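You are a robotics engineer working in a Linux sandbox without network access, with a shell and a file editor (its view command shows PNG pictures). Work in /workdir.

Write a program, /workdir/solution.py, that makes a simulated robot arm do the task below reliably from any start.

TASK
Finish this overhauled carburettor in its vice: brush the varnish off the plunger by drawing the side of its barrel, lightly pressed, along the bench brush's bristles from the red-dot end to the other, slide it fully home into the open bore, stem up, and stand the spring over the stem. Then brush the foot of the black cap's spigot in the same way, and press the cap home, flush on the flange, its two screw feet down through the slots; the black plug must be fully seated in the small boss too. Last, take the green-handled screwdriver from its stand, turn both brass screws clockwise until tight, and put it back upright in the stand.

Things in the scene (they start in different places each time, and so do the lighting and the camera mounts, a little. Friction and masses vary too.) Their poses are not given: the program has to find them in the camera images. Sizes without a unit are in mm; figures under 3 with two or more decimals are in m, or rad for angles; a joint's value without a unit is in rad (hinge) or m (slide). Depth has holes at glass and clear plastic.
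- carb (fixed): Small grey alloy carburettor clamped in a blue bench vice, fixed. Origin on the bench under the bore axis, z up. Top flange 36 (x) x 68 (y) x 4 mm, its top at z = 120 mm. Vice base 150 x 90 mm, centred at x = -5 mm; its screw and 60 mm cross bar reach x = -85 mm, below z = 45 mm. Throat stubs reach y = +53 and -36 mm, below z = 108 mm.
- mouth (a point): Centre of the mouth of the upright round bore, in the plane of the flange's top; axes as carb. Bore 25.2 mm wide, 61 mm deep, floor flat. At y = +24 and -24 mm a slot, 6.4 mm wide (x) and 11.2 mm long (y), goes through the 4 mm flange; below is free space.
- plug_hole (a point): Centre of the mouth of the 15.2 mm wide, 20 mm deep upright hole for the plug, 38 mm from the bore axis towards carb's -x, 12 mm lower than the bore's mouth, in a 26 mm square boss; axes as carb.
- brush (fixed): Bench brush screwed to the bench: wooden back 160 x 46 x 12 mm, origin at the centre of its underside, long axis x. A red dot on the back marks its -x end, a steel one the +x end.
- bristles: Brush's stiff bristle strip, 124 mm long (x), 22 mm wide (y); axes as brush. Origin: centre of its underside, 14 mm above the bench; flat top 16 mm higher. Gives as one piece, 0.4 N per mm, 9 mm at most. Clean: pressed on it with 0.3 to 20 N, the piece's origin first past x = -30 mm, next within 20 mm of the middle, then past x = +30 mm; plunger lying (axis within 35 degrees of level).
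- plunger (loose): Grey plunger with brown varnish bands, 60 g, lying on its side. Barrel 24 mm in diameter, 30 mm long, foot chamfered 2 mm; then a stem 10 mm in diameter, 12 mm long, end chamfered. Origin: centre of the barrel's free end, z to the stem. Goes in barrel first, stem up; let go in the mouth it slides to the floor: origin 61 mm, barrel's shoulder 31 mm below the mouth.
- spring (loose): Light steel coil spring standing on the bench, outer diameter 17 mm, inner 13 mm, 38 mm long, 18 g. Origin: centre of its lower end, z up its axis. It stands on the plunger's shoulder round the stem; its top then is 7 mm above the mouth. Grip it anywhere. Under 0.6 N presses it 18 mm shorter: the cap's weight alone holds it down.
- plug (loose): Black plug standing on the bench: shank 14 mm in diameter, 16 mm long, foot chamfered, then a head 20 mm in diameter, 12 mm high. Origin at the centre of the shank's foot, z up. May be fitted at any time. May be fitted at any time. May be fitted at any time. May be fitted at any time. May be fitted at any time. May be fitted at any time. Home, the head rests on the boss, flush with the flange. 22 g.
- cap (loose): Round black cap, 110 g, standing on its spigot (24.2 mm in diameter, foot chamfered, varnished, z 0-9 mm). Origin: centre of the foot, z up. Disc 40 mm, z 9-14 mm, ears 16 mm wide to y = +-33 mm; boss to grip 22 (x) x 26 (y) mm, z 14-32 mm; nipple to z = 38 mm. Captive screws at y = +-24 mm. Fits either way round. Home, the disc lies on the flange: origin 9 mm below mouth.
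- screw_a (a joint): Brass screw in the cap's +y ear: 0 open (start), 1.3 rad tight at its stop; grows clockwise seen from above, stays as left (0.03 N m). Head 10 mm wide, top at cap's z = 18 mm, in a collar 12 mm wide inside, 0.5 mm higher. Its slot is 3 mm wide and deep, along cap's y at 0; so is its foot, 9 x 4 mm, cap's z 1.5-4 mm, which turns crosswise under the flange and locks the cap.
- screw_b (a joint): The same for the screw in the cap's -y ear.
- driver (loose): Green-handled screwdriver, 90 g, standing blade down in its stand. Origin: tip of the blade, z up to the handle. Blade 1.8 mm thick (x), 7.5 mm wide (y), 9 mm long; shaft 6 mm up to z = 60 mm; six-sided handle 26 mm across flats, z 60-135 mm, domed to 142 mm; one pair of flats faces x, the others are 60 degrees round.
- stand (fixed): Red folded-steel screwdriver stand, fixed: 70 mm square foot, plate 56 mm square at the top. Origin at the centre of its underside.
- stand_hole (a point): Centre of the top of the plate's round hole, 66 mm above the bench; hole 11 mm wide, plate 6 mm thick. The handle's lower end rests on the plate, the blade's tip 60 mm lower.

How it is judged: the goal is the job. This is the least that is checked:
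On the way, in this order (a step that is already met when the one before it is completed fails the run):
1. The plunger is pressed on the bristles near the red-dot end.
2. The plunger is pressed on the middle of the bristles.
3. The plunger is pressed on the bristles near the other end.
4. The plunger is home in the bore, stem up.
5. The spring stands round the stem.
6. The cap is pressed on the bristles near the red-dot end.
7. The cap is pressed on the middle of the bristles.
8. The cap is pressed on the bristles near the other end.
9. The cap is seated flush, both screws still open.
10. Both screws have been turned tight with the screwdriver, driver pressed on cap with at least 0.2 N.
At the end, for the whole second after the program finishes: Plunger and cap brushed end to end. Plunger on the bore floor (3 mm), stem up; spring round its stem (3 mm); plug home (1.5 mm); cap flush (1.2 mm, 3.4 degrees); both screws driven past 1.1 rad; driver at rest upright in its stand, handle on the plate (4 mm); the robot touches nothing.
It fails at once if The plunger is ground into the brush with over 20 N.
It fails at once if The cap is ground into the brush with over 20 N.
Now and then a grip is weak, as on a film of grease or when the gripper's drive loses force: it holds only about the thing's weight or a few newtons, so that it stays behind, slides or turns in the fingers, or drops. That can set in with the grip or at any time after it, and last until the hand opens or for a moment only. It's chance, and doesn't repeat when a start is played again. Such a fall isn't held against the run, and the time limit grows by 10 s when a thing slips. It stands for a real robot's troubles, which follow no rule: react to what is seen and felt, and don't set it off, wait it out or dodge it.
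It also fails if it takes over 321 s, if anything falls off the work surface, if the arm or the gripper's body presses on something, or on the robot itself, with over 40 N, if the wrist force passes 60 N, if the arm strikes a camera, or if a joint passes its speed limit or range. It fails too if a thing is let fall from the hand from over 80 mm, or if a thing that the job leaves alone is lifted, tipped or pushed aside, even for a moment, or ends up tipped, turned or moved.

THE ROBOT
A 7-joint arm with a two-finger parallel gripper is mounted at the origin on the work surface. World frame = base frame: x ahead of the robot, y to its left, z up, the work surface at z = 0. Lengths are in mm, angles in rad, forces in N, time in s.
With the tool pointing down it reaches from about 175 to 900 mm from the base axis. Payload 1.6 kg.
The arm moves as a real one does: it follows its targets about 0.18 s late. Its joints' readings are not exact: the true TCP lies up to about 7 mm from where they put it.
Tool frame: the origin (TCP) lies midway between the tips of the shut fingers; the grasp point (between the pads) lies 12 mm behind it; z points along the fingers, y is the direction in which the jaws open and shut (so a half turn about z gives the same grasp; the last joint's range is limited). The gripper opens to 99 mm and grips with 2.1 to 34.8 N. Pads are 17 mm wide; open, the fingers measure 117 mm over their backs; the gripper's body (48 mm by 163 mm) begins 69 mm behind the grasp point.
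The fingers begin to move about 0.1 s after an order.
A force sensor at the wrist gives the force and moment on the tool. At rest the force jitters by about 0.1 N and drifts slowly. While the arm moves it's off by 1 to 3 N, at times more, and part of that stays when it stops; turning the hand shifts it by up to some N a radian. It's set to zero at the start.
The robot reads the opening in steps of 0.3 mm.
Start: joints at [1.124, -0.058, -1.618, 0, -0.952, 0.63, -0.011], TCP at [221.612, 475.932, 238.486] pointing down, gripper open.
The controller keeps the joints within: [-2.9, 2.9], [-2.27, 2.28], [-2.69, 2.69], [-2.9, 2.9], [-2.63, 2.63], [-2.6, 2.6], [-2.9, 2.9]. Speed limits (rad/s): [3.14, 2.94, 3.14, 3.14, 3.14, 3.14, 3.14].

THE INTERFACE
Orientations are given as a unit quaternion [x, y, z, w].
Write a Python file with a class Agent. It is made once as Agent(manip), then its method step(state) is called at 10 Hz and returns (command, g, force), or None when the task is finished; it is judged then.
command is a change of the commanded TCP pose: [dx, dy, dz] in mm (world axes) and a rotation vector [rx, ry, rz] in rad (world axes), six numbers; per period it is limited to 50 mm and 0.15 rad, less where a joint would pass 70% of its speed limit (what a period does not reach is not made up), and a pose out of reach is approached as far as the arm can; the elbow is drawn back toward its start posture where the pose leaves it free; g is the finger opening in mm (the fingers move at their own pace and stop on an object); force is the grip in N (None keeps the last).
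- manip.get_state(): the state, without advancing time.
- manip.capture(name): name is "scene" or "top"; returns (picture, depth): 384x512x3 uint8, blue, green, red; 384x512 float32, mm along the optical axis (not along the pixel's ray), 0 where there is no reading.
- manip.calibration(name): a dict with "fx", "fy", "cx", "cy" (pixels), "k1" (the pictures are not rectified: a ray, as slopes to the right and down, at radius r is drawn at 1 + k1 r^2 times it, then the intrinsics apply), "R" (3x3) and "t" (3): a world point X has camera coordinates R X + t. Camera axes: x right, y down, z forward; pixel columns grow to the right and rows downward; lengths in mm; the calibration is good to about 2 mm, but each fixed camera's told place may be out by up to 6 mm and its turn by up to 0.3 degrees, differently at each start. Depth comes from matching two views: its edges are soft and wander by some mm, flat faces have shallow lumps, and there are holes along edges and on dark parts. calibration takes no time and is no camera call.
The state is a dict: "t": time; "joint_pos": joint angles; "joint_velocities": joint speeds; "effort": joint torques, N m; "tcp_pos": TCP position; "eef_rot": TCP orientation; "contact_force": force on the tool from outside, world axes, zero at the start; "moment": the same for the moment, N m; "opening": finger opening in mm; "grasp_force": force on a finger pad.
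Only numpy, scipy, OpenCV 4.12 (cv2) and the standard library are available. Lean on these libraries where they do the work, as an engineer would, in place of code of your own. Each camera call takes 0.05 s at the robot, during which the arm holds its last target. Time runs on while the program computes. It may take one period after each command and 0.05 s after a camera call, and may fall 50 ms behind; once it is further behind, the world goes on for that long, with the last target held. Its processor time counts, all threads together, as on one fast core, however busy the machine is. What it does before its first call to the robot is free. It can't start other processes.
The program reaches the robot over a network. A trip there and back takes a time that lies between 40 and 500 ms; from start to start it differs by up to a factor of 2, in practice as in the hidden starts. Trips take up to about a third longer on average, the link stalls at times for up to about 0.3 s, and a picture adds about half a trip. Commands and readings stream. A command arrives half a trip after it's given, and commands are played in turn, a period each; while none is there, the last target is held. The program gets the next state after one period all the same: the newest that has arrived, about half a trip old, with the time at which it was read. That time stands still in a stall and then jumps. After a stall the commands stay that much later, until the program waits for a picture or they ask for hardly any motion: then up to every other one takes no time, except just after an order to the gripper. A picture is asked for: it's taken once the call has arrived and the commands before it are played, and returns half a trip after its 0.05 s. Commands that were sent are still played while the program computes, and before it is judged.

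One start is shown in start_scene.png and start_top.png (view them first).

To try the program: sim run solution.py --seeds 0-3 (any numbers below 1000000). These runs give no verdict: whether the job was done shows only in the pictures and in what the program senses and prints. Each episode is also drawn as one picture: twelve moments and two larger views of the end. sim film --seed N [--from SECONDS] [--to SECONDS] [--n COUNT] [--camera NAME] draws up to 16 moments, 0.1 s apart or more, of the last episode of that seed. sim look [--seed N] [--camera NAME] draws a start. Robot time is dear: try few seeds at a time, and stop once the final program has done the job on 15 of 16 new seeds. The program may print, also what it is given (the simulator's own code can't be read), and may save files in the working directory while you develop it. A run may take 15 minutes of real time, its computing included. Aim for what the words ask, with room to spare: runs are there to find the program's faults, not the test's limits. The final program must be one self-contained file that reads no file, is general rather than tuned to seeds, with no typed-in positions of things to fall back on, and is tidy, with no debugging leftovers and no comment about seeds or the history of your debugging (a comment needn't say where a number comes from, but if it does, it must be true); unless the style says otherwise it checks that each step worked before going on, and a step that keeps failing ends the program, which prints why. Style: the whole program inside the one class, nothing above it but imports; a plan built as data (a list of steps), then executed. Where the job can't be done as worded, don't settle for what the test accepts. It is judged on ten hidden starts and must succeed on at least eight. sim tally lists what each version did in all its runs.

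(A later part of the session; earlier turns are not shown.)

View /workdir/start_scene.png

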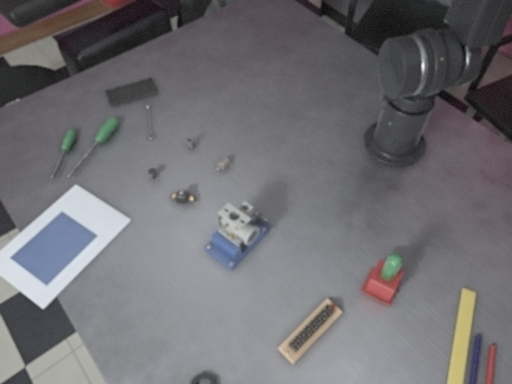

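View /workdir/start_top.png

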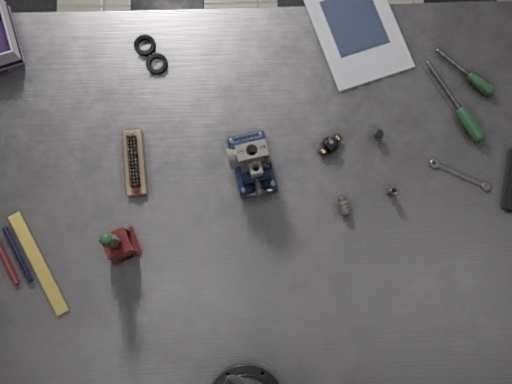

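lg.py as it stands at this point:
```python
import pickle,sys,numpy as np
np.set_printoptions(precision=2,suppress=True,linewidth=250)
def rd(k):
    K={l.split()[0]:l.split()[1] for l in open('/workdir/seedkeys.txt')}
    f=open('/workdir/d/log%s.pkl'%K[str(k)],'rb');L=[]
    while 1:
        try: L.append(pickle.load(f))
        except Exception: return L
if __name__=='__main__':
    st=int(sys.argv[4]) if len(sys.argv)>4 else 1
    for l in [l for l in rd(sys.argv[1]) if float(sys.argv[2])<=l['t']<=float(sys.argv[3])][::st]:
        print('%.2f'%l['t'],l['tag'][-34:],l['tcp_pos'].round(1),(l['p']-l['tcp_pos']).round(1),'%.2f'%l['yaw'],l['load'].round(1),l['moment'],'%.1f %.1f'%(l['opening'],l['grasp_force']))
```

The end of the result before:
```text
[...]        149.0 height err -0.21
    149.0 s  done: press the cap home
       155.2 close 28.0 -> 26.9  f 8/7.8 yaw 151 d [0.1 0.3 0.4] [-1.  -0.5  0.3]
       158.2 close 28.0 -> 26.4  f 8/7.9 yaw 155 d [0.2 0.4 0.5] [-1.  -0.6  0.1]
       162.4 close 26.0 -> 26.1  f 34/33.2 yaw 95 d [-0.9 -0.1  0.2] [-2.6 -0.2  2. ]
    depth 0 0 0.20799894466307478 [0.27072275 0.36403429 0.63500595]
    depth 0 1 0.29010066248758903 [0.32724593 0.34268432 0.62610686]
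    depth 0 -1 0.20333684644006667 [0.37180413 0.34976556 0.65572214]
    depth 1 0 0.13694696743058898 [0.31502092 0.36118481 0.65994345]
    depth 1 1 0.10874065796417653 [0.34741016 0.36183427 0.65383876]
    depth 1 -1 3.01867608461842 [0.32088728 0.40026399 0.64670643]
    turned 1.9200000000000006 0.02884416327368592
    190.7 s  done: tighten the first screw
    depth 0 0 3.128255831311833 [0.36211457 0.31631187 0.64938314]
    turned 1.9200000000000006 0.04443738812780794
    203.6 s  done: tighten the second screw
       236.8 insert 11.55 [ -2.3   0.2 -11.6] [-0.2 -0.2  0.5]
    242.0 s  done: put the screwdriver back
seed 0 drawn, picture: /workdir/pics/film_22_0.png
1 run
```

View /workdir/pics/film_22_0.png

```bash
cd /workdir; python3 lg.py 0 0 29 3; echo; python3 lg.py 0 183 204 2; echo;  python3 lg.py 0 204 243 5
```

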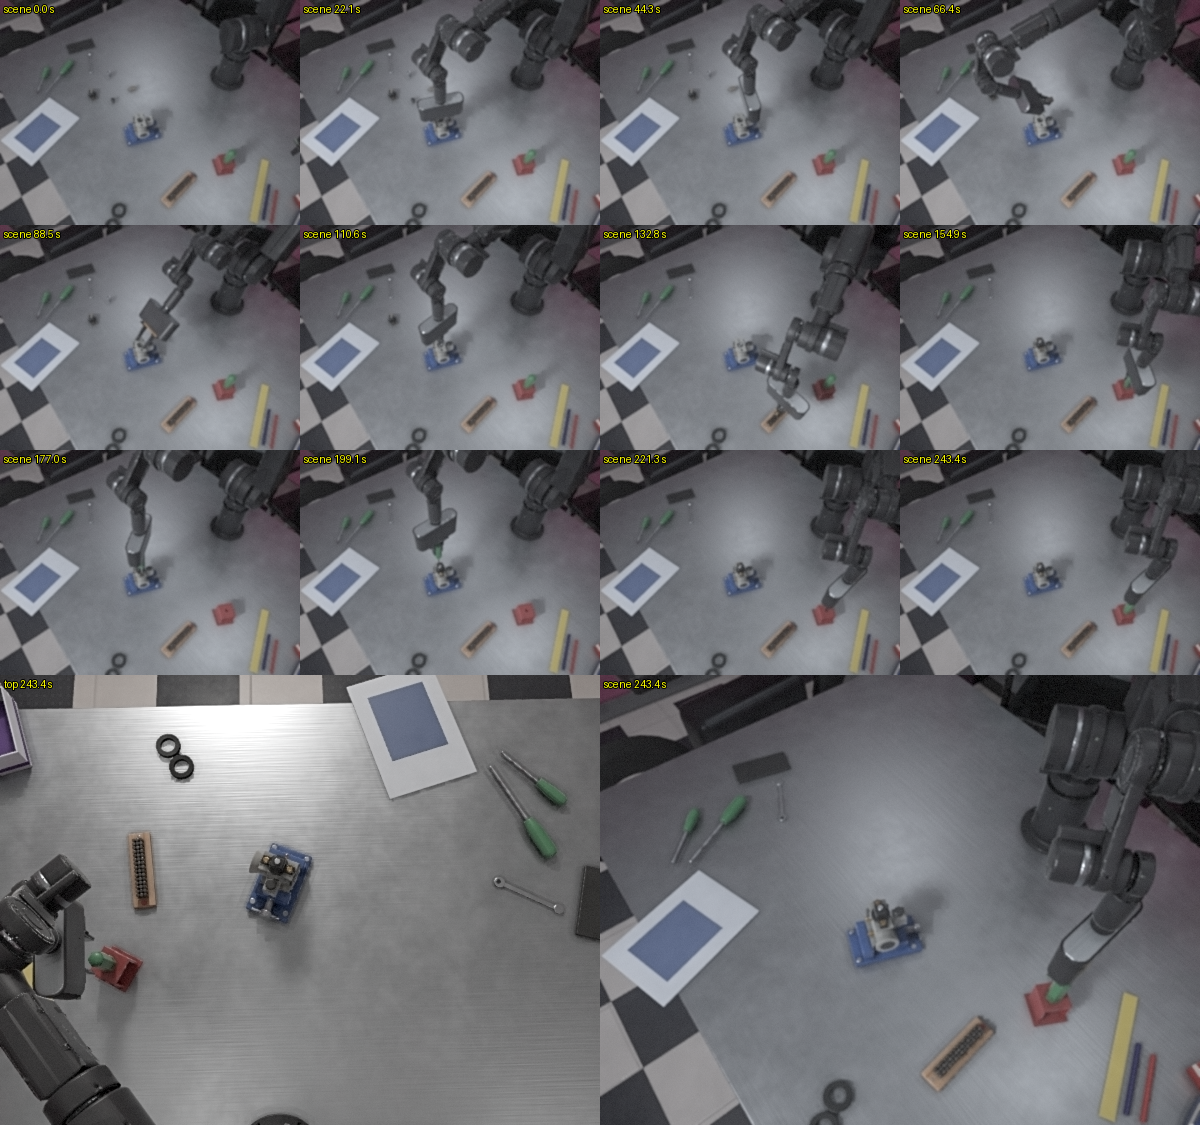

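```text
0.00 survey [221.4 475.6 238. ] [-0. -0. -0.] 1.13 [ 0.   0.  -0.1] [-0. -0. -0.] 99.0 0.0
1.08 ge_flange/gauge_flange/travel/move [221.4 475.6 238.2] [  8.  -12.   -1.9] 1.10 [-0.1  0.1 -0. ] [ 0.   -0.01 -0.01] 94.7 0.0
1.38 ge_flange/gauge_flange/travel/move [228.9 464.9 236.7] [ 22.4 -34.2  -5.2] 0.99 [ 0.   0.9 -0.1] [0.03 0.01 0.  ] 44.6 0.0
1.68 ge_flange/gauge_flange/travel/move [250.  433.6 232.5] [ 33.8 -51.8  -8.1] 0.84 [-0.3  0.2 -0.2] [0.01 0.01 0.  ] 44.1 0.0
1.98 ge_flange/gauge_flange/travel/move [281.2 386.9 225.8] [ 42.6 -65.1 -10.3] 0.65 [ 0.  -0.1 -0. ] [ 0.01 -0.    0.  ] 44.1 0.0
2.28 ge_flange/gauge_flange/travel/move [319.8 329.1 217.5] [ 48.2 -73.9 -11.6] 0.44 [0.8 0.8 0.3] [ 0.03 -0.02  0.01] 44.1 0.0
2.58 ge_flange/gauge_flange/travel/move [362.2 265.3 208.2] [ 51.2 -78.2 -12.3] 0.23 [-0.1 -0.2  0.2] [ 0.   -0.02 -0.01] 44.1 0.0
2.87 ge_flange/gauge_flange/travel/move [405.5 199.1 198.7] [ 51.1 -76.9 -12.3] 0.03 [ 0.6 -0.8  0.2] [ 0.   -0.04  0.  ] 44.1 0.0
3.18 ge_flange/gauge_flange/travel/move [450.9 130.1 188.1] [ 43.5 -64.7 -10. ] -0.15 [ 0.4 -0.8 -0.5] [-0.02 -0.02  0.01] 44.1 0.0
3.48 ge_flange/gauge_flange/travel/move [489.3  72.2 179.5] [ 34.4 -50.9  -7.9] -0.29 [ 0.7  0.1 -0.3] [-0.02 -0.01  0.01] 44.1 0.0
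3.78 ge_flange/gauge_flange/travel/move [519.7  26.5 172.8] [ 21.6 -31.6  -5. ] -0.37 [ 0.7 -1.1  0.4] [-0.03 -0.03  0.01] 44.1 0.0
4.08 ge_flange/gauge_flange/travel/move [539.3  -1.6 168.5] [ 5.7 -9.  -4.9] -0.39 [ 0.8 -1.3 -0. ] [-0.04 -0.04 -0.01] 44.1 0.0
4.38 ge_flange/gauge_flange/travel/move [545.5  -9.6 165.2] [ -0.5  -1.  -27.8] -0.39 [ 0.3 -0.6  0.3] [-0.04 -0.03  0.01] 44.1 0.0
4.67 lange/feel_height/feel_height/move [544.5 -10.  141.4] [  0.4  -0.6 -10.4] -0.39 [ 0.6 -1.1 -0.5] [-0.02 -0.02  0.  ] 44.1 0.0
4.98 eel_height/feel_height/tare/settle [545.3 -10.2 132.6] [-0.3 -0.4 -1.6] -0.39 [ 0.7 -0.7 -0.1] [-0.02 -0.03 -0.  ] 44.1 0.0
5.28 eel_height/feel_height/tare/settle [545.3 -10.2 131.7] [-0.3 -0.4 -0.7] -0.39 [ 0.7 -0.8 -0. ] [-0.04 -0.02  0.  ] 44.1 0.0
5.58 eel_height/feel_height/tare/settle [545.2 -10.2 131.5] [-0.3 -0.4 -0.5] -0.39 [ 0.6 -0.8 -0.1] [-0.03 -0.04  0.01] 44.1 0.0
5.88 eel_height/feel_height/tare/settle [545.2 -10.2 131.5] [-0.3 -0.4 -0.5] -0.39 [ 0.6 -0.8  0.1] [-0.02 -0.04  0.01] 44.1 0.0
6.18 eel_height/feel_height/tare/settle [545.3 -10.2 131.4] [-0.3 -0.4 -0.4] -0.39 [ 0.5 -0.8  0.1] [-0.02 -0.03  0.01] 44.1 0.0
6.48 height/feel_height/tare/mean_force [545.3 -10.2 131.4] [-0.3 -0.4 -0.4] -0.39 [ 0.5 -0.8  0.1] [-0.03 -0.02  0.01] 44.1 0.0
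6.78 ge/feel_height/feel_height/descend [545.2 -10.3 131.4] [-0.3 -0.3 -1.9] -0.39 [-0.  -0.1  0. ] [-0.03 -0.01  0.01] 44.1 0.0
7.08 ge/feel_height/feel_height/descend [544.8 -10.3 130.1] [ 0.1 -0.3 -1.9] -0.39 [-0.  0.  0.] [-0.03 -0.03  0.01] 44.1 0.0
7.38 ge/feel_height/feel_height/descend [545.1 -10.3 128.8] [-0.1 -0.3 -2. ] -0.39 [ 0.1 -0.1  0. ] [-0.02 -0.02  0.02] 44.1 0.0
7.67 ge/feel_height/feel_height/descend [545.2 -10.3 127.5] [-0.2 -0.3 -2. ] -0.39 [0.1 0.1 0. ] [-0.02 -0.04  0.01] 44.1 0.0
7.98 ge/feel_height/feel_height/descend [545.2 -10.3 126.1] [-0.2 -0.3 -2. ] -0.39 [ 0.1 -0.1 -0.1] [-0.03 -0.04  0.01] 44.1 0.0
8.28 ge/feel_height/feel_height/descend [545.2 -10.3 124.7] [-0.2 -0.3 -2. ] -0.39 [ 0.1 -0.   0. ] [-0.02 -0.02  0.01] 44.1 0.0
8.57 ge/feel_height/feel_height/descend [545.2 -10.3 123.5] [-0.2 -0.3 -0.7] -0.39 [-0.8 -0.1  4.1] [0.07 0.1  0.04] 44.1 2.0
8.88 lange/feel_height/feel_height/move [545.2 -10.3 123.4] [-0.3 -0.3  0.7] -0.39 [-1.9 -0.1  6.7] [0.13 0.27 0.05] 44.1 3.4
9.18 _flange/gauge_flange/centre/settle [545.2 -10.3 123.6] [-0.2 -0.3  2.9] -0.39 [-0.4  0.   0.6] [-0.    0.04  0.02] 44.1 0.2
9.45 ge_flange/gauge_flange/centre/move [545.3 -10.3 126.3] [-0.3 -0.3 -3.8] -0.39 [ 0. -0. -0.] [-0.03 -0.03  0.02] 86.2 0.0
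9.78 ge/gauge_flange/centre/tare/settle [545.4 -10.3 124.8] [-0.5 -0.3 -6.3] -0.39 [ 0.  -0.1  0.1] [-0.03 -0.03  0.  ] 99.0 0.0
10.08 ge/gauge_flange/centre/tare/settle [544.9 -10.3 118.9] [ 0.1 -0.3 -0.5] -0.39 [ 0.   0.1 -0.1] [-0.04 -0.02  0.02] 99.0 0.0
10.38 ge/gauge_flange/centre/tare/settle [545.2 -10.3 118.9] [-0.2 -0.3 -0.5] -0.39 [ 0.1 -0.   0.1] [-0.03 -0.02  0.01] 99.0 0.0
10.67 ge/gauge_flange/centre/tare/settle [545.1 -10.3 118.8] [-0.2 -0.3 -0.4] -0.39 [0.1 0.  0.1] [-0.04 -0.03  0.  ] 99.0 0.0
10.97 ge/gauge_flange/centre/tare/settle [545.1 -10.3 118.8] [-0.2 -0.3 -0.4] -0.39 [ 0.1 -0.2  0.1] [-0.03 -0.03  0.02] 99.0 0.0
11.28 auge_flange/centre/tare/mean_force [545.2 -10.3 118.8] [-0.2 -0.3 -0.4] -0.39 [ 0.1 -0.1  0. ] [-0.03 -0.01  0.01] 99.0 0.0
11.57 ge/gauge_flange/centre/close/close [545.2 -10.3 118.8] [-0.2 -0.3 -0.4] -0.39 [ 0.  -0.   0.1] [-0.02 -0.02  0.01] 99.0 0.0
11.88 ge/gauge_flange/centre/close/close [545.2 -10.3 118.9] [-0.2 -0.3 -0.4] -0.39 [ 0.  0. -0.] [-0.04 -0.03  0.01] 93.8 0.0
12.18 ge/gauge_flange/centre/close/close [545.2 -10.3 118.9] [-0.2 -0.3 -0.5] -0.39 [ 0.1 -0.1 -0. ] [-0.02 -0.02  0.02] 82.4 0.0
12.48 ge/gauge_flange/centre/close/close [546.3  -7.7 118.7] [-0.1  0.  -0.3] -0.39 [ 3.6 13.3 -5.5] [ 2.19 -0.62  0.12] 69.9 6.6
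12.78 ge/gauge_flange/centre/close/close [546.7  -6.7 118.6] [-0.1  0.  -0.2] -0.39 [ 0.7  2.4 -1.8] [ 0.97 -0.4   0.11] 67.7 15.0
13.07 ge_flange/gauge_flange/centre/open [546.7  -6.6 118.7] [-0.1  0.  -0.3] -0.39 [-0.5 -0.1 -0.6] [ 0.7  -0.23  0.12] 67.7 15.1
13.38 gauge_flange/gauge_flange/move [546.9  -6.8 119.1] [-0.3  0.2  1.4] -0.39 [ 0.1 -0.1 -0.2] [-0.03 -0.02  0.  ] 97.9 0.0
13.68 ge_flange/gauge_flange/centre/move [546.5  -6.5 120. ] [0.2 0.1 6.4] -0.37 [ 0.2 -0.  -0.3] [-0.04 -0.03  0.01] 99.0 0.0
13.98 ge_flange/gauge_flange/centre/move [547.2  -6.2 127. ] [ 0.5  2.2 -0.5] -0.19 [-0.2  0.   0.4] [-0.03 -0.02  0.  ] 76.4 0.0
14.28 ge_flange/gauge_flange/centre/move [547.6  -4.  127.3] [ 1.9  4.6 -0.9] 0.14 [ 0.2  0.  -0.1] [-0.03 -0.04  0.  ] 66.1 0.0
14.58 ge_flange/gauge_flange/centre/move [548.9   0.2 127.2] [ 2.7  5.6 -0.8] 0.53 [ 0.3  0.4 -0.6] [-0.02 -0.02  0.  ] 66.1 0.0
14.87 ge_flange/gauge_flange/centre/move [550.9   5.1 127.2] [ 2.7  5.6 -0.8] 0.89 [-0.5  0.2 -0.8] [-0.02 -0.03  0.  ] 66.1 0.0
15.18 ge_flange/gauge_flange/centre/move [553.   10.3 127.2] [ 1.9  3.7 -0.7] 1.13 [-0.3  1.2 -0.1] [ 0.01 -0.01  0.01] 66.1 0.0
15.48 _flange/gauge_flange/centre/settle [554.5  13.8 127.2] [ 0.8  0.8 -0.7] 1.18 [-0.9  0.8  0.3] [-0.  0.  0.] 66.1 0.0
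15.78 ge_flange/gauge_flange/centre/move [555.2  15.  127.1] [ 0.1 -0.3 -1.9] 1.18 [-0.6  1.  -0.2] [0.01 0.   0.01] 66.1 0.0
16.07 ge_flange/gauge_flange/centre/move [555.7  15.  126.5] [-0.4 -0.3 -8.1] 1.18 [-0.6  0.9  0.2] [ 0.   -0.01  0.01] 66.1 0.0
16.38 ge/gauge_flange/centre/tare/settle [555.2  15.  119.6] [ 0.1 -0.3 -1.1] 1.18 [-0.9  0.6 -0.2] [ 0.01 -0.01 -0.  ] 66.1 0.0
16.68 ge/gauge_flange/centre/tare/settle [555.5  15.1 118.9] [-0.3 -0.4 -0.5] 1.18 [-0.6  1.  -0.1] [ 0.01 -0.02  0.  ] 66.1 0.0
16.98 ge/gauge_flange/centre/tare/settle [555.5  15.1 118.8] [-0.2 -0.4 -0.4] 1.18 [-0.4  0.9  0.1] [0.02 0.01 0.  ] 66.1 0.0
17.28 ge/gauge_flange/centre/tare/settle [555.5  15.1 118.8] [-0.2 -0.4 -0.4] 1.18 [-0.5  1.  -0. ] [ 0.01 -0.   -0.  ] 66.1 0.0
17.58 ge/gauge_flange/centre/tare/settle [555.5  15.1 118.8] [-0.2 -0.4 -0.4] 1.18 [-0.6  0.9 -0. ] [ 0.01 -0.01  0.01] 66.1 0.0
17.88 auge_flange/centre/tare/mean_force [555.5  15.1 118.9] [-0.2 -0.4 -0.5] 1.18 [-0.7  0.9 -0.1] [-0.01  0.    0.  ] 66.1 0.0
18.18 ge/gauge_flange/centre/close/close [555.5  15.1 118.9] [-0.3 -0.4 -0.4] 1.18 [ 0.1 -0.  -0. ] [-0.   -0.01 -0.01] 66.1 0.0
18.48 ge/gauge_flange/centre/close/close [555.5  15.1 118.9] [-0.3 -0.4 -0.4] 1.18 [ 0.1 -0.   0.1] [-0.   -0.01  0.  ] 55.5 0.0
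18.77 ge/gauge_flange/centre/close/close [555.5  15.1 118.9] [-0.3 -0.4 -0.4] 1.18 [-0.1 -0.   0. ] [ 0.01 -0.   -0.01] 43.5 0.0
19.08 ge/gauge_flange/centre/close/close [553.   16.2 118.7] [-0.2 -0.5 -0.2] 1.18 [-3.6  2.3  3. ] [0.5  0.78 0.03] 35.9 15.0
19.38 ge/gauge_flange/centre/close/close [553.   16.2 118.7] [-0.2 -0.5 -0.3] 1.18 [-1.3  1.7 -0. ] [0.49 0.6  0.04] 35.9 15.0
19.68 ge/gauge_flange/centre/close/close [553.   16.2 118.7] [-0.2 -0.5 -0.3] 1.18 [-0.7  1.8 -0.3] [0.55 0.52 0.03] 35.9 15.0
19.98 ge/gauge_flange/centre/close/close [553.   16.2 118.7] [-0.2 -0.5 -0.3] 1.18 [-0.8  2.1 -0.4] [0.59 0.54 0.04] 35.9 15.0
20.28 ge/gauge_flange/centre/close/close [553.   16.2 118.7] [-0.2 -0.5 -0.3] 1.18 [-0.8  2.3 -1.1] [0.62 0.5  0.03] 35.9 15.0
20.57 ge/gauge_flange/centre/close/close [553.   16.2 118.7] [-0.2 -0.5 -0.3] 1.18 [-0.4  2.4 -1.8] [0.64 0.47 0.04] 35.9 15.0
20.88 ge/gauge_flange/centre/close/close [553.   16.2 118.7] [-0.2 -0.5 -0.3] 1.18 [-0.4  2.4 -2.2] [0.64 0.46 0.04] 35.9 15.0
21.18 ge/gauge_flange/centre/close/close [553.   16.2 118.8] [-0.2 -0.5 -0.3] 1.18 [-0.6  2.6 -2.7] [0.65 0.45 0.04] 35.9 15.0
21.48 ge/gauge_flange/centre/close/close [553.   16.2 118.8] [-0.2 -0.5 -0.3] 1.18 [-0.4  2.6 -2.8] [0.64 0.43 0.04] 35.9 15.0
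21.78 ge/gauge_flange/centre/close/close [553.   16.2 118.7] [-0.2 -0.5 -0.3] 1.18 [-0.4  2.5 -2.7] [0.65 0.43 0.04] 35.9 15.0
22.07 ge/gauge_flange/centre/close/close [553.   16.2 118.8] [-0.2 -0.5 -0.3] 1.18 [-0.3  2.6 -2.6] [0.65 0.44 0.05] 35.9 15.0
22.38 ge/gauge_flange/centre/close/close [553.   16.2 118.8] [-0.2 -0.5 -0.3] 1.18 [-0.3  2.6 -2.8] [0.65 0.44 0.04] 35.9 15.0
22.68 ge_flange/gauge_flange/centre/open [553.   16.2 118.8] [-0.2 -0.5 -0.3] 1.18 [-0.3  2.6 -2.8] [0.64 0.44 0.04] 35.9 15.0
22.98 ge_flange/gauge_flange/centre/move [553.9  15.2 119.4] [-1.8 -1.  -1. ] 1.18 [0.2 0.2 0.1] [ 0.   -0.01  0.  ] 65.8 0.0
23.28 ge_flange/gauge_flange/centre/move [554.   14.7 119.7] [-4.5 -7.1 -1.3] 1.18 [-0.   0.1  0.1] [ 0.01 -0.02  0.  ] 50.3 0.0
23.58 ge_flange/gauge_flange/centre/move [550.7   9.5 119. ] [ -5.1 -11.6  -0.6] 1.18 [0.5 0.2 0. ] [-0.01 -0.01 -0.01] 50.0 0.0
23.88 ge_flange/gauge_flange/centre/move [546.8   0.7 118.9] [ -5.6 -13.3  -0.5] 1.18 [0.1 0.1 0.4] [ 0.01 -0.01  0.  ] 50.0 0.0
24.06 ge_flange/gauge_flange/centre/move [544.2  -5.6 118.9] [ -6.6 -15.9  -0.5] 1.18 [-0.   0.2 -0.3] [ 0.01 -0.01 -0.  ] 50.0 0.0
24.47 ge_flange/gauge_flange/centre/move [540.1 -15.7 119. ] [ -4.6 -10.8  -0.5] 1.18 [-0.1  0.1  0.3] [ 0.03 -0.01  0.01] 50.0 0.0
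24.77 ge/gauge_flange/centre/tare/settle [537.1 -22.6 118.9] [-1.8 -4.3 -0.4] 1.18 [-0.2  0.1  0.1] [ 0.   -0.02  0.  ] 50.0 0.0
25.07 ge/gauge_flange/centre/tare/settle [535.7 -26.2 118.9] [-0.3 -0.7 -0.5] 1.18 [ 0.1 -0.   0. ] [ 0.  0. -0.] 50.0 0.0
25.38 ge/gauge_flange/centre/tare/settle [535.6 -26.4 118.8] [-0.2 -0.5 -0.4] 1.18 [ 0.1  0.1 -0.1] [-0.   -0.01  0.01] 50.0 0.0
25.68 ge/gauge_flange/centre/tare/settle [535.6 -26.5 118.9] [-0.2 -0.4 -0.4] 1.18 [0.1 0.1 0. ] [ 0.01 -0.    0.01] 50.0 0.0
25.98 ge/gauge_flange/centre/tare/settle [535.6 -26.5 118.9] [-0.2 -0.4 -0.4] 1.18 [-0.1  0.1  0.1] [ 0.   -0.01 -0.01] 50.0 0.0
26.28 auge_flange/centre/tare/mean_force [535.6 -26.5 118.9] [-0.2 -0.4 -0.4] 1.18 [0.1 0.1 0. ] [ 0.02 -0.01 -0.01] 50.0 0.0
26.57 ge/gauge_flange/centre/close/close [535.5 -26.5 118.9] [-0.2 -0.4 -0.4] 1.18 [ 0.2 -0.   0. ] [ 0.   -0.    0.01] 50.0 0.0
26.88 ge/gauge_flange/centre/close/close [535.5 -26.5 118.9] [-0.2 -0.4 -0.4] 1.18 [-0. -0.  0.] [-0.   -0.   -0.01] 43.0 0.0
27.18 ge/gauge_flange/centre/close/close [535.9 -26.6 118.9] [-0.2 -0.4 -0.5] 1.18 [ 1.3 -0.  -0.7] [ 0.05 -0.14  0.03] 35.6 15.0
27.48 ge/gauge_flange/centre/close/close [535.9 -26.6 118.9] [-0.2 -0.4 -0.5] 1.18 [ 1.3  0.  -0.7] [ 0.05 -0.16  0.05] 35.6 15.0
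27.78 ge/gauge_flange/centre/close/close [535.9 -26.6 118.9] [-0.2 -0.4 -0.5] 1.18 [ 1.5  0.1 -0.8] [ 0.03 -0.21  0.04] 35.6 15.0
28.07 ge_flange/gauge_flange/centre/open [535.9 -26.6 118.9] [-0.2 -0.4 -0.5] 1.18 [ 1.1  0.5 -0.2] [ 0.12 -0.18  0.06] 35.6 15.0
28.38 take/take_standing/travel/move [535.3 -26.7 118.8] [ 0.5 -0.3  3.3] 1.18 [ 0.2 -0.1  0.1] [ 0.   -0.02  0.  ] 49.8 0.0
28.68 take/take_standing/travel/move [535.2 -26.7 120.1] [ 0.6 -0.3 22.3] 1.18 [ 0.1 -0.   0.2] [0.01 0.   0.01] 43.0 0.0
28.98 take/take_standing/travel/move [535.5 -26.7 131.5] [  2.3 -35.6  10.9] 1.04 [ 0.4  0.1 -0.2] [0.   0.01 0.  ] 41.9 0.0

183.08 tighten/descend [555.   17.  218.7] [-0.2 -0.4 -2. ] 2.24 [0.  0.1 0.1] [-0.    0.03  0.01] 25.8 33.3
183.28 tighten/descend [555.   17.  217.9] [-0.2 -0.4 -2. ] 2.24 [ 0.4  0.  -0.2] [0.01 0.02 0.01] 25.8 33.3
183.47 tighten/descend [555.   17.  217.3] [-0.3 -0.4 -0.7] 2.24 [-0.2 -0.2  2. ] [-0.03  0.1   0.02] 25.8 33.3
183.68 tighten/descend [554.9  17.  216.1] [-0.1 -0.4 -0.4] 2.24 [ 0.3 -0.1  0. ] [-0.01 -0.01  0.01] 25.8 33.3
183.88 tighten/descend [554.9  17.  216. ] [-0.1 -0.4 -1.3] 2.24 [ 0.2 -0.2  0.1] [-0.02 -0.    0.02] 25.8 33.3
184.08 tighten/descend [554.9  17.  216. ] [-0.1 -0.4 -2. ] 2.24 [ 0.2 -0.   0.2] [ 0.   -0.01  0.01] 25.8 33.3
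184.28 tighten/descend [555.   17.  215.2] [-0.2 -0.4 -1.9] 2.24 [ 0.3 -0.   0.3] [0.01 0.02 0.01] 25.8 33.3
184.48 tighten/descend [555.   17.  214.7] [-0.2 -0.4 -0.7] 2.24 [-0.2  0.1  2.1] [-0.    0.12 -0.01] 25.8 33.3
184.68 tighten/descend [555.1  17.  214.4] [-0.3 -0.4 -0.7] 2.24 [-1.  0.  6.] [-0.04  0.32  0.01] 25.8 33.4
184.87 tighten/descend [555.1  17.  214.4] [-0.3 -0.4 -0.7] 2.24 [-0.8 -0.1  6. ] [-0.03  0.33  0.01] 25.8 33.4
185.07 tighten [555.1  17.  214.4] [-0.3 -0.4 -0.6] 2.10 [-0.8 -0.2  6.1] [-0.05  0.32 -0.  ] 25.8 33.4
185.28 tighten [555.1  17.  214.4] [-0.4 -0.4 -0.7] 1.96 [-0.4  0.4  6. ] [-0.04  0.19  0.01] 25.8 33.4
185.48 tighten [555.4  17.  214.4] [-0.6 -0.3 -0.7] 1.82 [-0.5  0.   6.3] [-0.06  0.09  0.01] 25.8 33.4
185.68 tighten [555.5  16.9 214.5] [-0.7 -0.3 -0.7] 1.68 [-0.2 -0.4  5.5] [-0.11  0.06  0.01] 25.8 33.4
185.87 tighten [555.7  16.8 214.5] [-0.9 -0.2 -0.7] 1.54 [-0.1 -0.5  5.5] [-0.14  0.11  0.03] 25.8 33.4
186.08 tighten [555.6  16.7 214.5] [-0.9 -0.1 -0.7] 1.40 [-0.3 -0.8  5.5] [-0.19  0.22  0.03] 25.8 33.4
186.28 tighten [555.6  16.6 214.5] [-0.9  0.  -0.7] 1.26 [ 0.1 -0.9  6. ] [-0.28  0.25  0.04] 25.8 33.4
186.47 tighten [555.6  16.5 214.4] [-0.8  0.1 -0.7] 1.12 [-0.8 -1.   6.3] [-0.31  0.34  0.04] 25.8 33.4
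186.68 tighten [555.5  16.4 214.4] [-0.8  0.2 -0.7] 1.07 [-0.5 -1.1  6.4] [-0.43  0.37  0.05] 25.8 33.4
186.83 tighten [555.5  16.3 214.4] [-0.7  0.3 -0.7] 1.02 [-0.2 -1.2  6.5] [-0.4   0.37  0.04] 25.8 33.4
186.96 tighten [555.5  16.3 214.4] [-0.7  0.3 -0.7] 0.97 [-0.4 -1.5  6.4] [-0.46  0.42  0.05] 25.8 33.5
187.28 tighten [555.4  16.3 214.4] [-0.7  0.4 -0.7] 0.92 [-0.9 -1.6  6.5] [-0.45  0.48  0.05] 25.8 33.5
187.48 tighten [555.4  16.2 214.4] [-0.6  0.4 -0.7] 0.87 [-0.8 -1.4  6.7] [-0.48  0.51  0.03] 25.8 33.5
187.68 tighten [555.3  16.2 214.4] [-0.6  0.4 -0.7] 0.82 [-0.7 -1.   6.7] [-0.35  0.51  0.04] 25.8 33.5
187.88 tighten [555.3  16.2 214.4] [-0.5  0.4 -0.6] 0.77 [-0.6 -1.5  6.5] [-0.41  0.54  0.04] 25.8 33.5
188.07 tighten [555.2  16.2 214.4] [-0.5  0.4 -0.6] 0.72 [-0.9 -1.4  6.8] [-0.47  0.55  0.03] 25.8 33.5
188.28 tighten [555.2  16.2 214.4] [-0.4  0.5 -0.6] 0.67 [-1.  -1.4  6.8] [-0.46  0.58  0.04] 25.8 33.5
< truncated lines 124-152 >
... [-0.3 -0.4 -0.9] 2.24 [0.2 0.  0.3] [ 0.    0.02 -0.  ] 25.8 33.6
194.28 tighten/tare/settle [536.4 -27.2 220.1] [-0.3 -0.4 -0.7] 2.24 [ 0.1 -0.1  0.2] [ 0.01  0.03 -0.  ] 25.8 33.6
194.42 tighten/tare/settle [536.3 -27.2 220. ] [-0.3 -0.4 -0.6] 2.24 [ 0.  -0.1 -0. ] [-0.    0.03 -0.01] 25.8 33.6
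194.68 tighten/tare/settle [536.3 -27.2 219.9] [-0.2 -0.4 -0.5] 2.24 [0.2 0.1 0. ] [0.01 0.03 0.01] 25.8 33.6
194.88 tighten/tare/settle [536.3 -27.2 219.9] [-0.2 -0.4 -0.4] 2.24 [0.1 0.  0.1] [0.   0.03 0.01] 25.8 33.6
195.08 tighten/tare/settle [536.3 -27.2 219.9] [-0.2 -0.4 -0.4] 2.24 [-0.  -0.1  0. ] [0.   0.03 0.02] 25.8 33.6
195.28 tighten/tare/mean_force [536.3 -27.2 219.9] [-0.2 -0.4 -0.4] 2.24 [-0.1 -0.1  0. ] [-0.01  0.02  0.  ] 25.8 33.6
195.48 tighten/tare/mean_force [536.3 -27.2 219.9] [-0.2 -0.4 -0.4] 2.24 [-0.  -0.  -0.1] [0.01 0.03 0.  ] 25.8 33.6
195.68 tighten/descend [536.3 -27.2 219.9] [-0.2 -0.4 -1.4] 2.24 [ 0.1 -0.1 -0.1] [0.01 0.03 0.01] 25.8 33.6
195.88 tighten/descend [536.3 -27.2 219.8] [-0.2 -0.4 -2. ] 2.24 [0.1 0.1 0.1] [0.01 0.02 0.  ] 25.8 33.6
196.08 tighten/descend [536.3 -27.2 218.9] [-0.2 -0.4 -1.9] 2.24 [0.  0.  0.2] [0.01 0.02 0.02] 25.8 33.6
196.28 tighten/descend [536.2 -27.2 218.2] [-0.2 -0.4 -2. ] 2.24 [0.  0.  0.2] [0.   0.02 0.01] 25.8 33.6
196.48 tighten/descend [536.3 -27.2 217.5] [-0.2 -0.4 -2. ] 2.24 [0.2 0.2 0.2] [0.01 0.02 0.01] 25.8 33.6
196.68 tighten/descend [536.2 -27.2 216.7] [-0.2 -0.4 -2. ] 2.24 [-0.1  0.2  0.3] [0.   0.02 0.02] 25.8 33.6
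196.87 tighten/descend [536.3 -27.2 216.1] [-0.2 -0.4 -2. ] 2.24 [0.1 0.1 0.2] [0.01 0.01 0.02] 25.8 33.6
197.08 tighten/descend [536.2 -27.2 215.2] [-0.2 -0.4 -2. ] 2.24 [0.1 0.1 0.2] [-0.    0.01  0.01] 25.8 33.6
197.28 tighten/descend [536.3 -27.2 214.7] [-0.2 -0.4 -2. ] 2.24 [-0.1  0.1  1.2] [0.   0.05 0.  ] 25.8 33.6
197.48 tighten/descend [536.4 -27.3 214.4] [-0.3 -0.3 -0.7] 2.24 [-0.9  0.1  5.4] [0.01 0.29 0.  ] 25.8 33.6
197.68 tighten/descend [536.4 -27.3 214.3] [-0.4 -0.3 -0.7] 2.24 [-1.2  0.1  7.5] [ 0.03  0.38 -0.01] 25.8 33.6
197.88 tighten [536.4 -27.3 214.3] [-0.4 -0.3 -0.6] 2.17 [-1.1  0.   7.6] [0.02 0.37 0.  ] 25.8 33.6
198.08 tighten [536.4 -27.3 214.3] [-0.4 -0.3 -0.6] 2.03 [-1.2  0.1  7.5] [0.01 0.37 0.01] 25.8 33.6
198.28 tighten [536.5 -27.3 214.3] [-0.5 -0.3 -0.7] 1.89 [-0.6  0.   7. ] [-0.01  0.2   0.01] 25.8 33.6
198.48 tighten [536.6 -27.4 214.3] [-0.5 -0.2 -0.7] 1.75 [-1.2  0.3  7.1] [ 0.    0.31 -0.01] 25.8 33.6
198.67 tighten [536.6 -27.4 214.3] [-0.5 -0.2 -0.7] 1.61 [-1.3  0.1  7.2] [0.03 0.4  0.02] 25.8 33.6
198.88 tighten [536.6 -27.4 214.3] [-0.5 -0.2 -0.7] 1.47 [-0.5  0.2  7.4] [0.   0.24 0.04] 25.8 33.6
199.07 tighten [536.6 -27.4 214.3] [-0.5 -0.2 -0.7] 1.33 [-0.5  0.3  6.8] [-0.07  0.36  0.03] 25.8 33.6
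199.28 tighten [536.5 -27.5 214.4] [-0.5 -0.1 -0.7] 1.19 [-1.6  0.2  6.9] [-0.09  0.47  0.05] 25.8 33.6
199.48 tighten [536.4 -27.6 214.4] [-0.4 -0.  -0.7] 1.09 [-1.5 -0.4  7. ] [-0.16  0.56  0.03] 25.8 33.7
199.68 tighten [536.4 -27.6 214.4] [-0.3  0.  -0.7] 1.04 [-1.6 -0.3  6.9] [-0.18  0.57  0.04] 25.8 33.7
199.88 tighten [536.3 -27.7 214.4] [-0.2  0.1 -0.7] 0.99 [-1.4 -0.6  7.2] [-0.18  0.61  0.03] 25.8 33.7
200.07 tighten [536.3 -27.7 214.4] [-0.2  0.1 -0.7] 0.94 [-1.2 -0.3  7. ] [-0.2   0.64  0.03] 25.8 33.7
200.28 tighten [536.2 -27.7 214.3] [-0.1  0.1 -0.7] 0.89 [-1.6 -0.6  7. ] [-0.22  0.65  0.03] 25.8 33.7
200.48 tighten [536.2 -27.7 214.4] [-0.1  0.2 -0.7] 0.84 [-1.5 -0.5  7.2] [-0.23  0.66  0.04] 25.8 33.7
200.68 tighten [536.1 -27.8 214.3] [-0.1  0.2 -0.7] 0.79 [-1.6 -0.5  7. ] [-0.23  0.71  0.04] 25.8 33.7
200.88 tighten [536.1 -27.8 214.3] [-0.   0.2 -0.7] 0.74 [-1.4 -0.7  7.5] [-0.23  0.72  0.02] 25.8 33.7
201.07 tighten [536.  -27.8 214.3] [ 0.   0.2 -0.7] 0.69 [-1.7 -0.4  7.3] [-0.25  0.74  0.03] 25.8 33.7
201.28 tighten [536.  -27.8 214.3] [ 0.1  0.3 -0.7] 0.64 [-1.6 -0.7  7.1] [-0.24  0.74  0.04] 25.8 33.7
201.48 tighten [536.  -27.9 214.3] [ 0.1  0.3 -0.7] 0.59 [-1.9 -0.7  7.5] [-0.25  0.78  0.05] 25.8 33.7
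201.68 tighten [535.9 -27.9 214.3] [ 0.2  0.3 -0.7] 0.54 [-1.5 -0.6  7.6] [-0.25  0.78  0.03] 25.8 33.7
201.88 tighten [535.9 -27.9 214.3] [ 0.2  0.3 -0.7] 0.49 [-1.2 -0.8  7.4] [-0.27  0.8   0.05] 25.8 33.7
202.08 tighten [535.8 -27.9 214.3] [ 0.2  0.3 -0.7] 0.44 [-1.7 -0.8  7.3] [-0.27  0.82  0.04] 25.8 33.7
202.28 tighten [535.8 -27.9 214.3] [ 0.3  0.3 -0.7] 0.39 [-1.6 -1.   7.5] [-0.27  0.83  0.04] 25.8 33.7
202.47 tighten [535.7 -27.9 214.3] [ 0.3  0.3 -0.7] 0.34 [-1.6 -0.9  7.5] [-0.26  0.85  0.05] 25.8 33.7
202.68 tighten/move [535.7 -28.  214.3] [ 0.4  0.4 -0.7] 0.37 [-1.7 -1.2  7.7] [-0.26  0.85  0.05] 25.8 33.7
202.88 tighten/move [535.9 -28.  214.4] [ 0.2  0.4 -0.7] 0.52 [-0.5 -1.4  6.7] [-0.33  0.48  0.04] 25.8 33.6
203.08 tighten/wait [535.9 -28.  214.3] [ 0.1  0.4 -0.7] 0.52 [-0.  -1.2  6.8] [-0.33  0.42  0.03] 25.8 33.6
203.28 tighten/move [536.2 -28.1 214.4] [-0.1  0.5  1.9] 0.52 [ 0.3 -0.9  6.5] [-0.34  0.33  0.03] 25.8 33.6
203.48 tighten/move [536.3 -28.1 214.4] [-0.2  0.5  9.3] 0.52 [ 0.1 -1.1  6.4] [-0.35  0.3   0.03] 25.8 33.6
203.68 return_driver/travel/move [535.8 -28.  215.4] [ 0.3  0.4 22.1] 0.52 [ 1.4 -0.4 -0.8] [-0.07 -0.02  0.02] 25.8 33.6
203.88 return_driver/travel/move [536.5 -27.6 223.4] [-0.4  0.  28. ] 0.52 [ 2.1 -0.1  0.6] [ 0.   -0.03  0.  ] 25.8 33.6

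204.07 return_driver/travel/move [536.1 -27.5 235.9] [-4.2  8.8 15.6] 0.55 [ 1.2 -0.1  0.2] [ 0.   -0.04  0.  ] 25.8 33.6
204.57 return_driver/travel/move [527.7  -9.5 251.4] [-34.2  71.8   0. ] 0.81 [ 1.4 -0.6  0.3] [-0.01 -0.03 -0.01] 25.8 33.6
205.03 return_driver/travel/move [491.1  68.9 252.4] [-54.6 113.9  -0.9] 1.21 [ 0.2  1.2 -0.3] [0.08 0.02 0.01] 25.8 33.6
205.58 return_driver/travel/move [445.5 166.2 251.9] [-58.  120.2  -0.5] 1.55 [ 0.8  1.1 -0.5] [ 0.01 -0.   -0.01] 25.8 33.6
206.07 return_driver/travel/move [394.1 272.6 251.4] [-22.2  46.8  -4.9] 1.66 [ 0.3  1.  -0.3] [0.04 0.03 0.01] 25.8 33.6
206.58 return_driver/travel/move [373.  318.9 249.7] [ -1.1   0.5 -82.3] 1.66 [0.4 0.8 0.9] [ 0.03  0.02 -0.  ] 25.8 33.6
207.08 n_driver/insert/insert/tare/settle [371.5 319.1 176.5] [  0.3   0.3 -20. ] 1.66 [ 0.1 -0.1  0.2] [0.02 0.01 0.01] 25.8 33.6
207.58 n_driver/insert/insert/tare/settle [372.2 319.9 157.5] [-0.4 -0.5 -1.1] 1.66 [0.6 0.6 0.4] [0.02 0.01 0.01] 25.8 33.6
208.07 n_driver/insert/insert/tare/settle [372.1 319.8 156.9] [-0.2 -0.4 -0.5] 1.66 [0.7 0.3 0.5] [0.02 0.01 0.01] 25.8 33.6
208.58 iver/insert/insert/tare/mean_force [372.1 319.8 156.9] [-0.2 -0.4 -0.4] 1.66 [0.6 0.2 0.5] [ 0.02  0.   -0.  ] 25.8 33.6
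209.08 eturn_driver/insert/insert/descend [372.1 319.8 156.8] [-0.3 -0.4 -1.9] 1.66 [ 0.  -0.1  0.2] [ 0.01 -0.01  0.01] 25.8 33.6
209.57 eturn_driver/insert/insert/descend [372.  319.7 155. ] [-0.1 -0.3 -2. ] 1.66 [-0.1  0.1  0. ] [ 0.02  0.01 -0.  ] 25.8 33.6
210.05 eturn_driver/insert/insert/descend [372.1 319.8 153.8] [-0.3 -0.4 -0.7] 1.66 [-0.4 -0.5  3.9] [-0.11  0.16  0.01] 25.8 33.6
210.57 eturn_driver/insert/insert/descend [372.1 319.8 153.8] [-0.3 -0.4 -0.7] 1.66 [-0.3 -0.4  4.2] [-0.07  0.12  0.02] 25.8 33.6
211.08 n_driver/insert/insert/tare/settle [371.9 319.7 154.4] [-0.2  2.2  2. ] 1.66 [ 0.1 -0.1  0. ] [ 0.01 -0.01  0.01] 25.8 33.6
211.58 iver/insert/insert/tare/mean_force [371.7 322.1 156.7] [-0.  -0.2 -0.3] 1.66 [ 0.  -0.2 -0.2] [0.01 0.02 0.01] 25.8 33.6
212.07 eturn_driver/insert/insert/descend [371.9 322.3 156.7] [-0.3 -0.4 -2. ] 1.66 [-0.2 -0.   0. ] [0.01 0.02 0.  ] 25.8 33.6
212.57 eturn_driver/insert/insert/descend [371.9 322.3 154.6] [-0.2 -0.4 -2. ] 1.66 [0.1 0.  0.1] [0.01 0.01 0.01] 25.8 33.6
213.07 eturn_driver/insert/insert/descend [372.  322.4 154. ] [-0.4 -0.5 -0.7] 1.66 [-0.9 -0.4  5.2] [-0.12  0.19  0.  ] 25.8 33.6
213.57 return_driver/insert/insert/move [371.9 322.4 153.9] [-0.4 -0.5  0.9] 1.66 [-0.5 -0.2  6.1] [-0.09  0.13  0.  ] 25.8 33.6
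214.08 n_driver/insert/insert/tare/settle [371.1 321.5 154.9] [ 0.9 -4.6  1.5] 1.66 [-0.2  0.3 -0.1] [ 0.03  0.02 -0.01] 25.8 33.6
214.58 n_driver/insert/insert/tare/settle [372.2 317.4 156.9] [-0.1 -0.4 -0.5] 1.66 [ 0.2  0.2 -0.2] [0.02 0.   0.02] 25.8 33.6
215.08 n_driver/insert/insert/tare/settle [372.2 317.3 156.9] [-0.2 -0.4 -0.5] 1.66 [0.1 0.3 0. ] [0.01 0.02 0.01] 25.8 33.6
215.57 iver/insert/insert/tare/mean_force [372.3 317.3 156.9] [-0.2 -0.4 -0.5] 1.66 [0.1 0.2 0.1] [ 0.01  0.   -0.  ] 25.8 33.6
216.02 eturn_driver/insert/insert/descend [372.2 317.3 156.9] [-0.2 -0.4 -2. ] 1.66 [ 0.1 -0.  -0.1] [ 0.01  0.02 -0.  ] 25.8 33.6
216.58 eturn_driver/insert/insert/descend [372.2 317.2 155. ] [-0.1 -0.3 -2. ] 1.66 [ 0.1  0.1 -0.1] [0.02 0.02 0.  ] 25.8 33.6
217.08 eturn_driver/insert/insert/descend [372.3 317.4 153.9] [-0.3 -0.5 -0.7] 1.66 [-0.9 -0.6  5.8] [-0.11  0.28 -0.  ] 25.8 33.6
217.57 eturn_driver/insert/insert/descend [372.3 317.4 153.9] [-0.4 -0.6 -0.7] 1.66 [-0.9 -0.5  6.2] [-0.08  0.21  0.01] 25.8 33.6
218.07 n_driver/insert/insert/tare/settle [372.2 317.3 154.2] [-2.9  1.9  2.3] 1.66 [-0.1 -0.1  2.1] [-0.    0.01  0.  ] 25.8 33.6
218.57 iver/insert/insert/tare/mean_force [369.6 319.5 156.7] [-0.3 -0.3 -0.3] 1.66 [-0.1  0.  -0.1] [0.01 0.01 0.  ] 25.8 33.6
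219.08 eturn_driver/insert/insert/descend [369.5 319.6 156.9] [-0.2 -0.4 -2. ] 1.66 [-0.1 -0.2 -0. ] [ 0.01  0.02 -0.  ] 25.8 33.6
219.57 eturn_driver/insert/insert/descend [369.5 319.5 155.5] [-0.1 -0.3 -2. ] 1.66 [-0.1 -0.1  0.1] [ 0.01 -0.    0.01] 25.8 33.6
220.08 eturn_driver/insert/insert/descend [369.5 319.6 153.7] [-0.2 -0.4 -2. ] 1.66 [ 0.1 -0.   0. ] [0.01 0.   0.01] 25.8 33.6
220.58 eturn_driver/insert/insert/descend [369.5 319.6 151.8] [-0.2 -0.4 -2. ] 1.66 [ 0.1 -0.3  0.1] [0.   0.01 0.  ] 25.8 33.6
221.07 eturn_driver/insert/insert/descend [369.5 319.6 150. ] [-0.2 -0.4 -2. ] 1.66 [-0.  -0.1  0.2] [ 0.02  0.01 -0.01] 25.8 33.6
221.57 eturn_driver/insert/insert/descend [369.5 319.6 148.2] [-0.2 -0.4 -2. ] 1.66 [-0.1 -0.3  0.4] [ 0.01  0.01 -0.  ] 25.8 33.6
222.07 eturn_driver/insert/insert/descend [369.5 319.6 146.6] [-0.2 -0.4 -1.6] 1.66 [-0.1 -0.   0.3] [0.   0.01 0.01] 25.8 33.6
222.57 eturn_driver/insert/insert/descend [369.5 319.6 145.1] [-0.1 -0.4 -2. ] 1.66 [0.1 0.1 0.3] [0.02 0.01 0.01] 25.8 33.6
223.08 eturn_driver/insert/insert/descend [369.5 319.6 143.3] [-0.2 -0.4 -0.9] 1.66 [ 0.  -0.2  0.3] [ 0.01  0.   -0.01] 25.8 33.6
223.58 eturn_driver/insert/insert/descend [369.5 319.6 142.9] [-0.2 -0.4 -0.5] 1.66 [-0.  -0.1  0.5] [0.01 0.01 0.  ] 25.8 33.6
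224.08 eturn_driver/insert/insert/descend [369.6 319.6 142.9] [-0.2 -0.4 -0.4] 1.66 [ 0.  -0.2  0.4] [ 0.    0.01 -0.  ] 25.8 33.6
224.58 eturn_driver/insert/insert/descend [369.6 319.6 142.9] [-0.2 -0.4 -0.5] 1.66 [-0.  -0.1  0.4] [0.02 0.01 0.  ] 25.8 33.6
225.08 eturn_driver/insert/insert/descend [369.6 319.6 142.9] [-0.2 -0.4 -0.5] 1.66 [-0.1 -0.1  0.4] [ 0.01  0.01 -0.01] 25.8 33.6
225.57 eturn_driver/insert/insert/descend [369.6 319.6 142.9] [-0.2 -0.4 -0.4] 1.66 [-0.2 -0.1  0.4] [0.01 0.02 0.  ] 25.8 33.6
226.08 eturn_driver/insert/insert/descend [369.6 319.6 142.9] [-0.2 -0.4 -0.4] 1.66 [-0.1 -0.2  0.4] [0.01 0.01 0.01] 25.8 33.6
226.57 eturn_driver/insert/insert/descend [369.6 319.6 142.9] [-0.2 -0.4 -0.4] 1.66 [-0.2 -0.2  0.3] [ 0.01  0.01 -0.  ] 25.8 33.6
227.08 eturn_driver/insert/insert/descend [369.6 319.6 142.9] [-0.2 -0.4 -0.4] 1.66 [-0.1 -0.1  0.4] [0.   0.02 0.02] 25.8 33.6
227.57 eturn_driver/insert/insert/descend [369.6 319.6 142.9] [-0.2 -0.4 -0.4] 1.66 [-0.1 -0.3  0.4] [-0.    0.02  0.01] 25.8 33.6
228.07 eturn_driver/insert/insert/descend [369.6 319.6 142.9] [-0.2 -0.4 -0.4] 1.66 [-0.2 -0.4  0.4] [ 0.01  0.01 -0.01] 25.8 33.6
228.58 eturn_driver/insert/insert/descend [369.6 319.6 142.9] [-0.2 -0.4 -0.4] 1.66 [-0.2 -0.2  0.3] [ 0.01  0.02 -0.  ] 25.8 33.6
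229.08 eturn_driver/insert/insert/descend [369.6 319.6 142.9] [-0.2 -0.4 -0.4] 1.66 [-0.2 -0.2  0.4] [ 0.02  0.01 -0.  ] 25.8 33.6
229.58 eturn_driver/insert/insert/descend [369.6 319.6 142.9] [-0.2 -0.4 -0.4] 1.66 [-0.2 -0.3  0.2] [0.   0.02 0.  ] 25.8 33.6
230.08 eturn_driver/insert/insert/descend [369.6 319.6 142.9] [-0.2 -0.4 -0.4] 1.66 [-0.2 -0.3  0.4] [ 0.02  0.02 -0.  ] 25.8 33.6
230.58 eturn_driver/insert/insert/descend [369.6 319.6 142.9] [-0.2 -0.4 -0.4] 1.66 [-0.  -0.2  0.2] [0.01 0.01 0.  ] 25.8 33.6
231.08 eturn_driver/insert/insert/descend [369.6 319.6 142.9] [-0.2 -0.4 -0.4] 1.66 [-0.4 -0.2  0.4] [0.   0.01 0.01] 25.8 33.6
231.57 eturn_driver/insert/insert/descend [369.6 319.6 142.9] [-0.2 -0.4 -0.4] 1.66 [-0.2 -0.2  0.4] [ 0.01  0.01 -0.01] 25.8 33.6
232.08 eturn_driver/insert/insert/descend [369.6 319.6 142.9] [-0.2 -0.4 -0.4] 1.66 [-0.2 -0.1  0.5] [0.01 0.01 0.  ] 25.8 33.6
232.58 eturn_driver/insert/insert/descend [369.6 319.6 142.9] [-0.2 -0.4 -0.4] 1.66 [-0.2 -0.1  0.4] [0.   0.02 0.  ] 25.8 33.6
233.08 eturn_driver/insert/insert/descend [369.6 319.6 142.9] [-0.2 -0.4 -0.5] 1.66 [-0.2 -0.3  0.5] [0.02 0.01 0.  ] 25.8 33.6
233.57 eturn_driver/insert/insert/descend [369.6 319.6 142.9] [-0.2 -0.4 -0.5] 1.66 [-0.2 -0.2  0.4] [0.01 0.01 0.01] 25.8 33.6
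234.08 eturn_driver/insert/insert/descend [369.6 319.6 142.9] [-0.2 -0.4 -0.4] 1.66 [-0.2 -0.3  0.5] [ 0.02  0.02 -0.02] 25.8 33.6
234.57 eturn_driver/insert/insert/descend [369.6 319.6 142.9] [-0.2 -0.4 -0.4] 1.66 [-0.1 -0.2  0.4] [0.01 0.02 0.  ] 25.8 33.6
235.07 eturn_driver/insert/insert/descend [369.6 319.6 142.9] [-0.2 -0.4 -0.4] 1.66 [-0.1 -0.1  0.4] [0.01 0.02 0.01] 25.8 33.6
235.58 eturn_driver/insert/insert/descend [369.6 319.6 142.9] [-0.2 -0.4 -0.4] 1.66 [-0.2 -0.2  0.4] [0.01 0.01 0.01] 25.8 33.6
236.08 eturn_driver/insert/insert/descend [369.6 319.6 142.9] [-0.2 -0.4 -0.4] 1.66 [-0.  -0.3  0.4] [0.01 0.01 0.01] 25.8 33.6
236.58 eturn_driver/insert/insert/descend [369.6 319.6 142.9] [-0.2 -0.4 -0.4] 1.66 [-0.2 -0.1  0.5] [0.01 0.01 0.01] 25.8 33.6
237.08 return_driver/move [369.6 319.6 142.4] [-0.3 -0.4 -8.7] 1.66 [-0.   0.1  0.5] [0.   0.01 0.  ] 25.8 33.6
237.57 return_driver/move [369.5 319.5 127.6] [ -0.2  -0.3 -16.3] 1.66 [0.  0.2 0.3] [0.01 0.01 0.01] 25.8 33.6
238.08 return_driver/move [369.5 319.5 105.7] [-0.2 -0.3 -7.2] 1.66 [ 0.  -0.5  0.2] [ 0.01 -0.    0.02] 25.8 33.6
238.57 return_driver/descend [369.6 319.6 100.2] [-0.3 -0.4 -1.3] 1.66 [-0.1 -0.2  0.4] [0.01 0.01 0.01] 25.8 33.6
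239.08 return_driver/descend [369.6 319.6  99.1] [-0.2 -0.4 -1.9] 1.66 [-0.2 -0.2  0.5] [ 0.    0.01 -0.01] 25.8 33.6
239.57 return_driver/descend [369.6 319.5  97. ] [-0.2 -0.3 -2. ] 1.66 [-0.3 -0.2  0.4] [0.01 0.   0.01] 25.8 33.6
240.07 return_driver/descend [369.6 319.5  94.8] [-0.2 -0.3 -2. ] 1.66 [-0.1 -0.2  0.2] [0.01 0.01 0.01] 25.8 33.6
240.58 return_driver/open [369.9 319.8  94.4] [-0.5 -0.6 -0.7] 1.66 [-1.1 -1.   8.3] [-0.15  0.18  0.01] 25.8 33.6
241.07 return_driver/move [369.6 319.6  94.1] [-0.3 -0.4 33.1] 1.66 [-0.   0.2  1.5] [ 0.03  0.   -0.  ] 52.0 0.0
241.57 return_driver/settle [370.9 320.7 146.5] [-1.5 -1.4 32.3] 1.66 [-0.4  0.1  0.9] [0.04 0.01 0.02] 52.0 0.0
```

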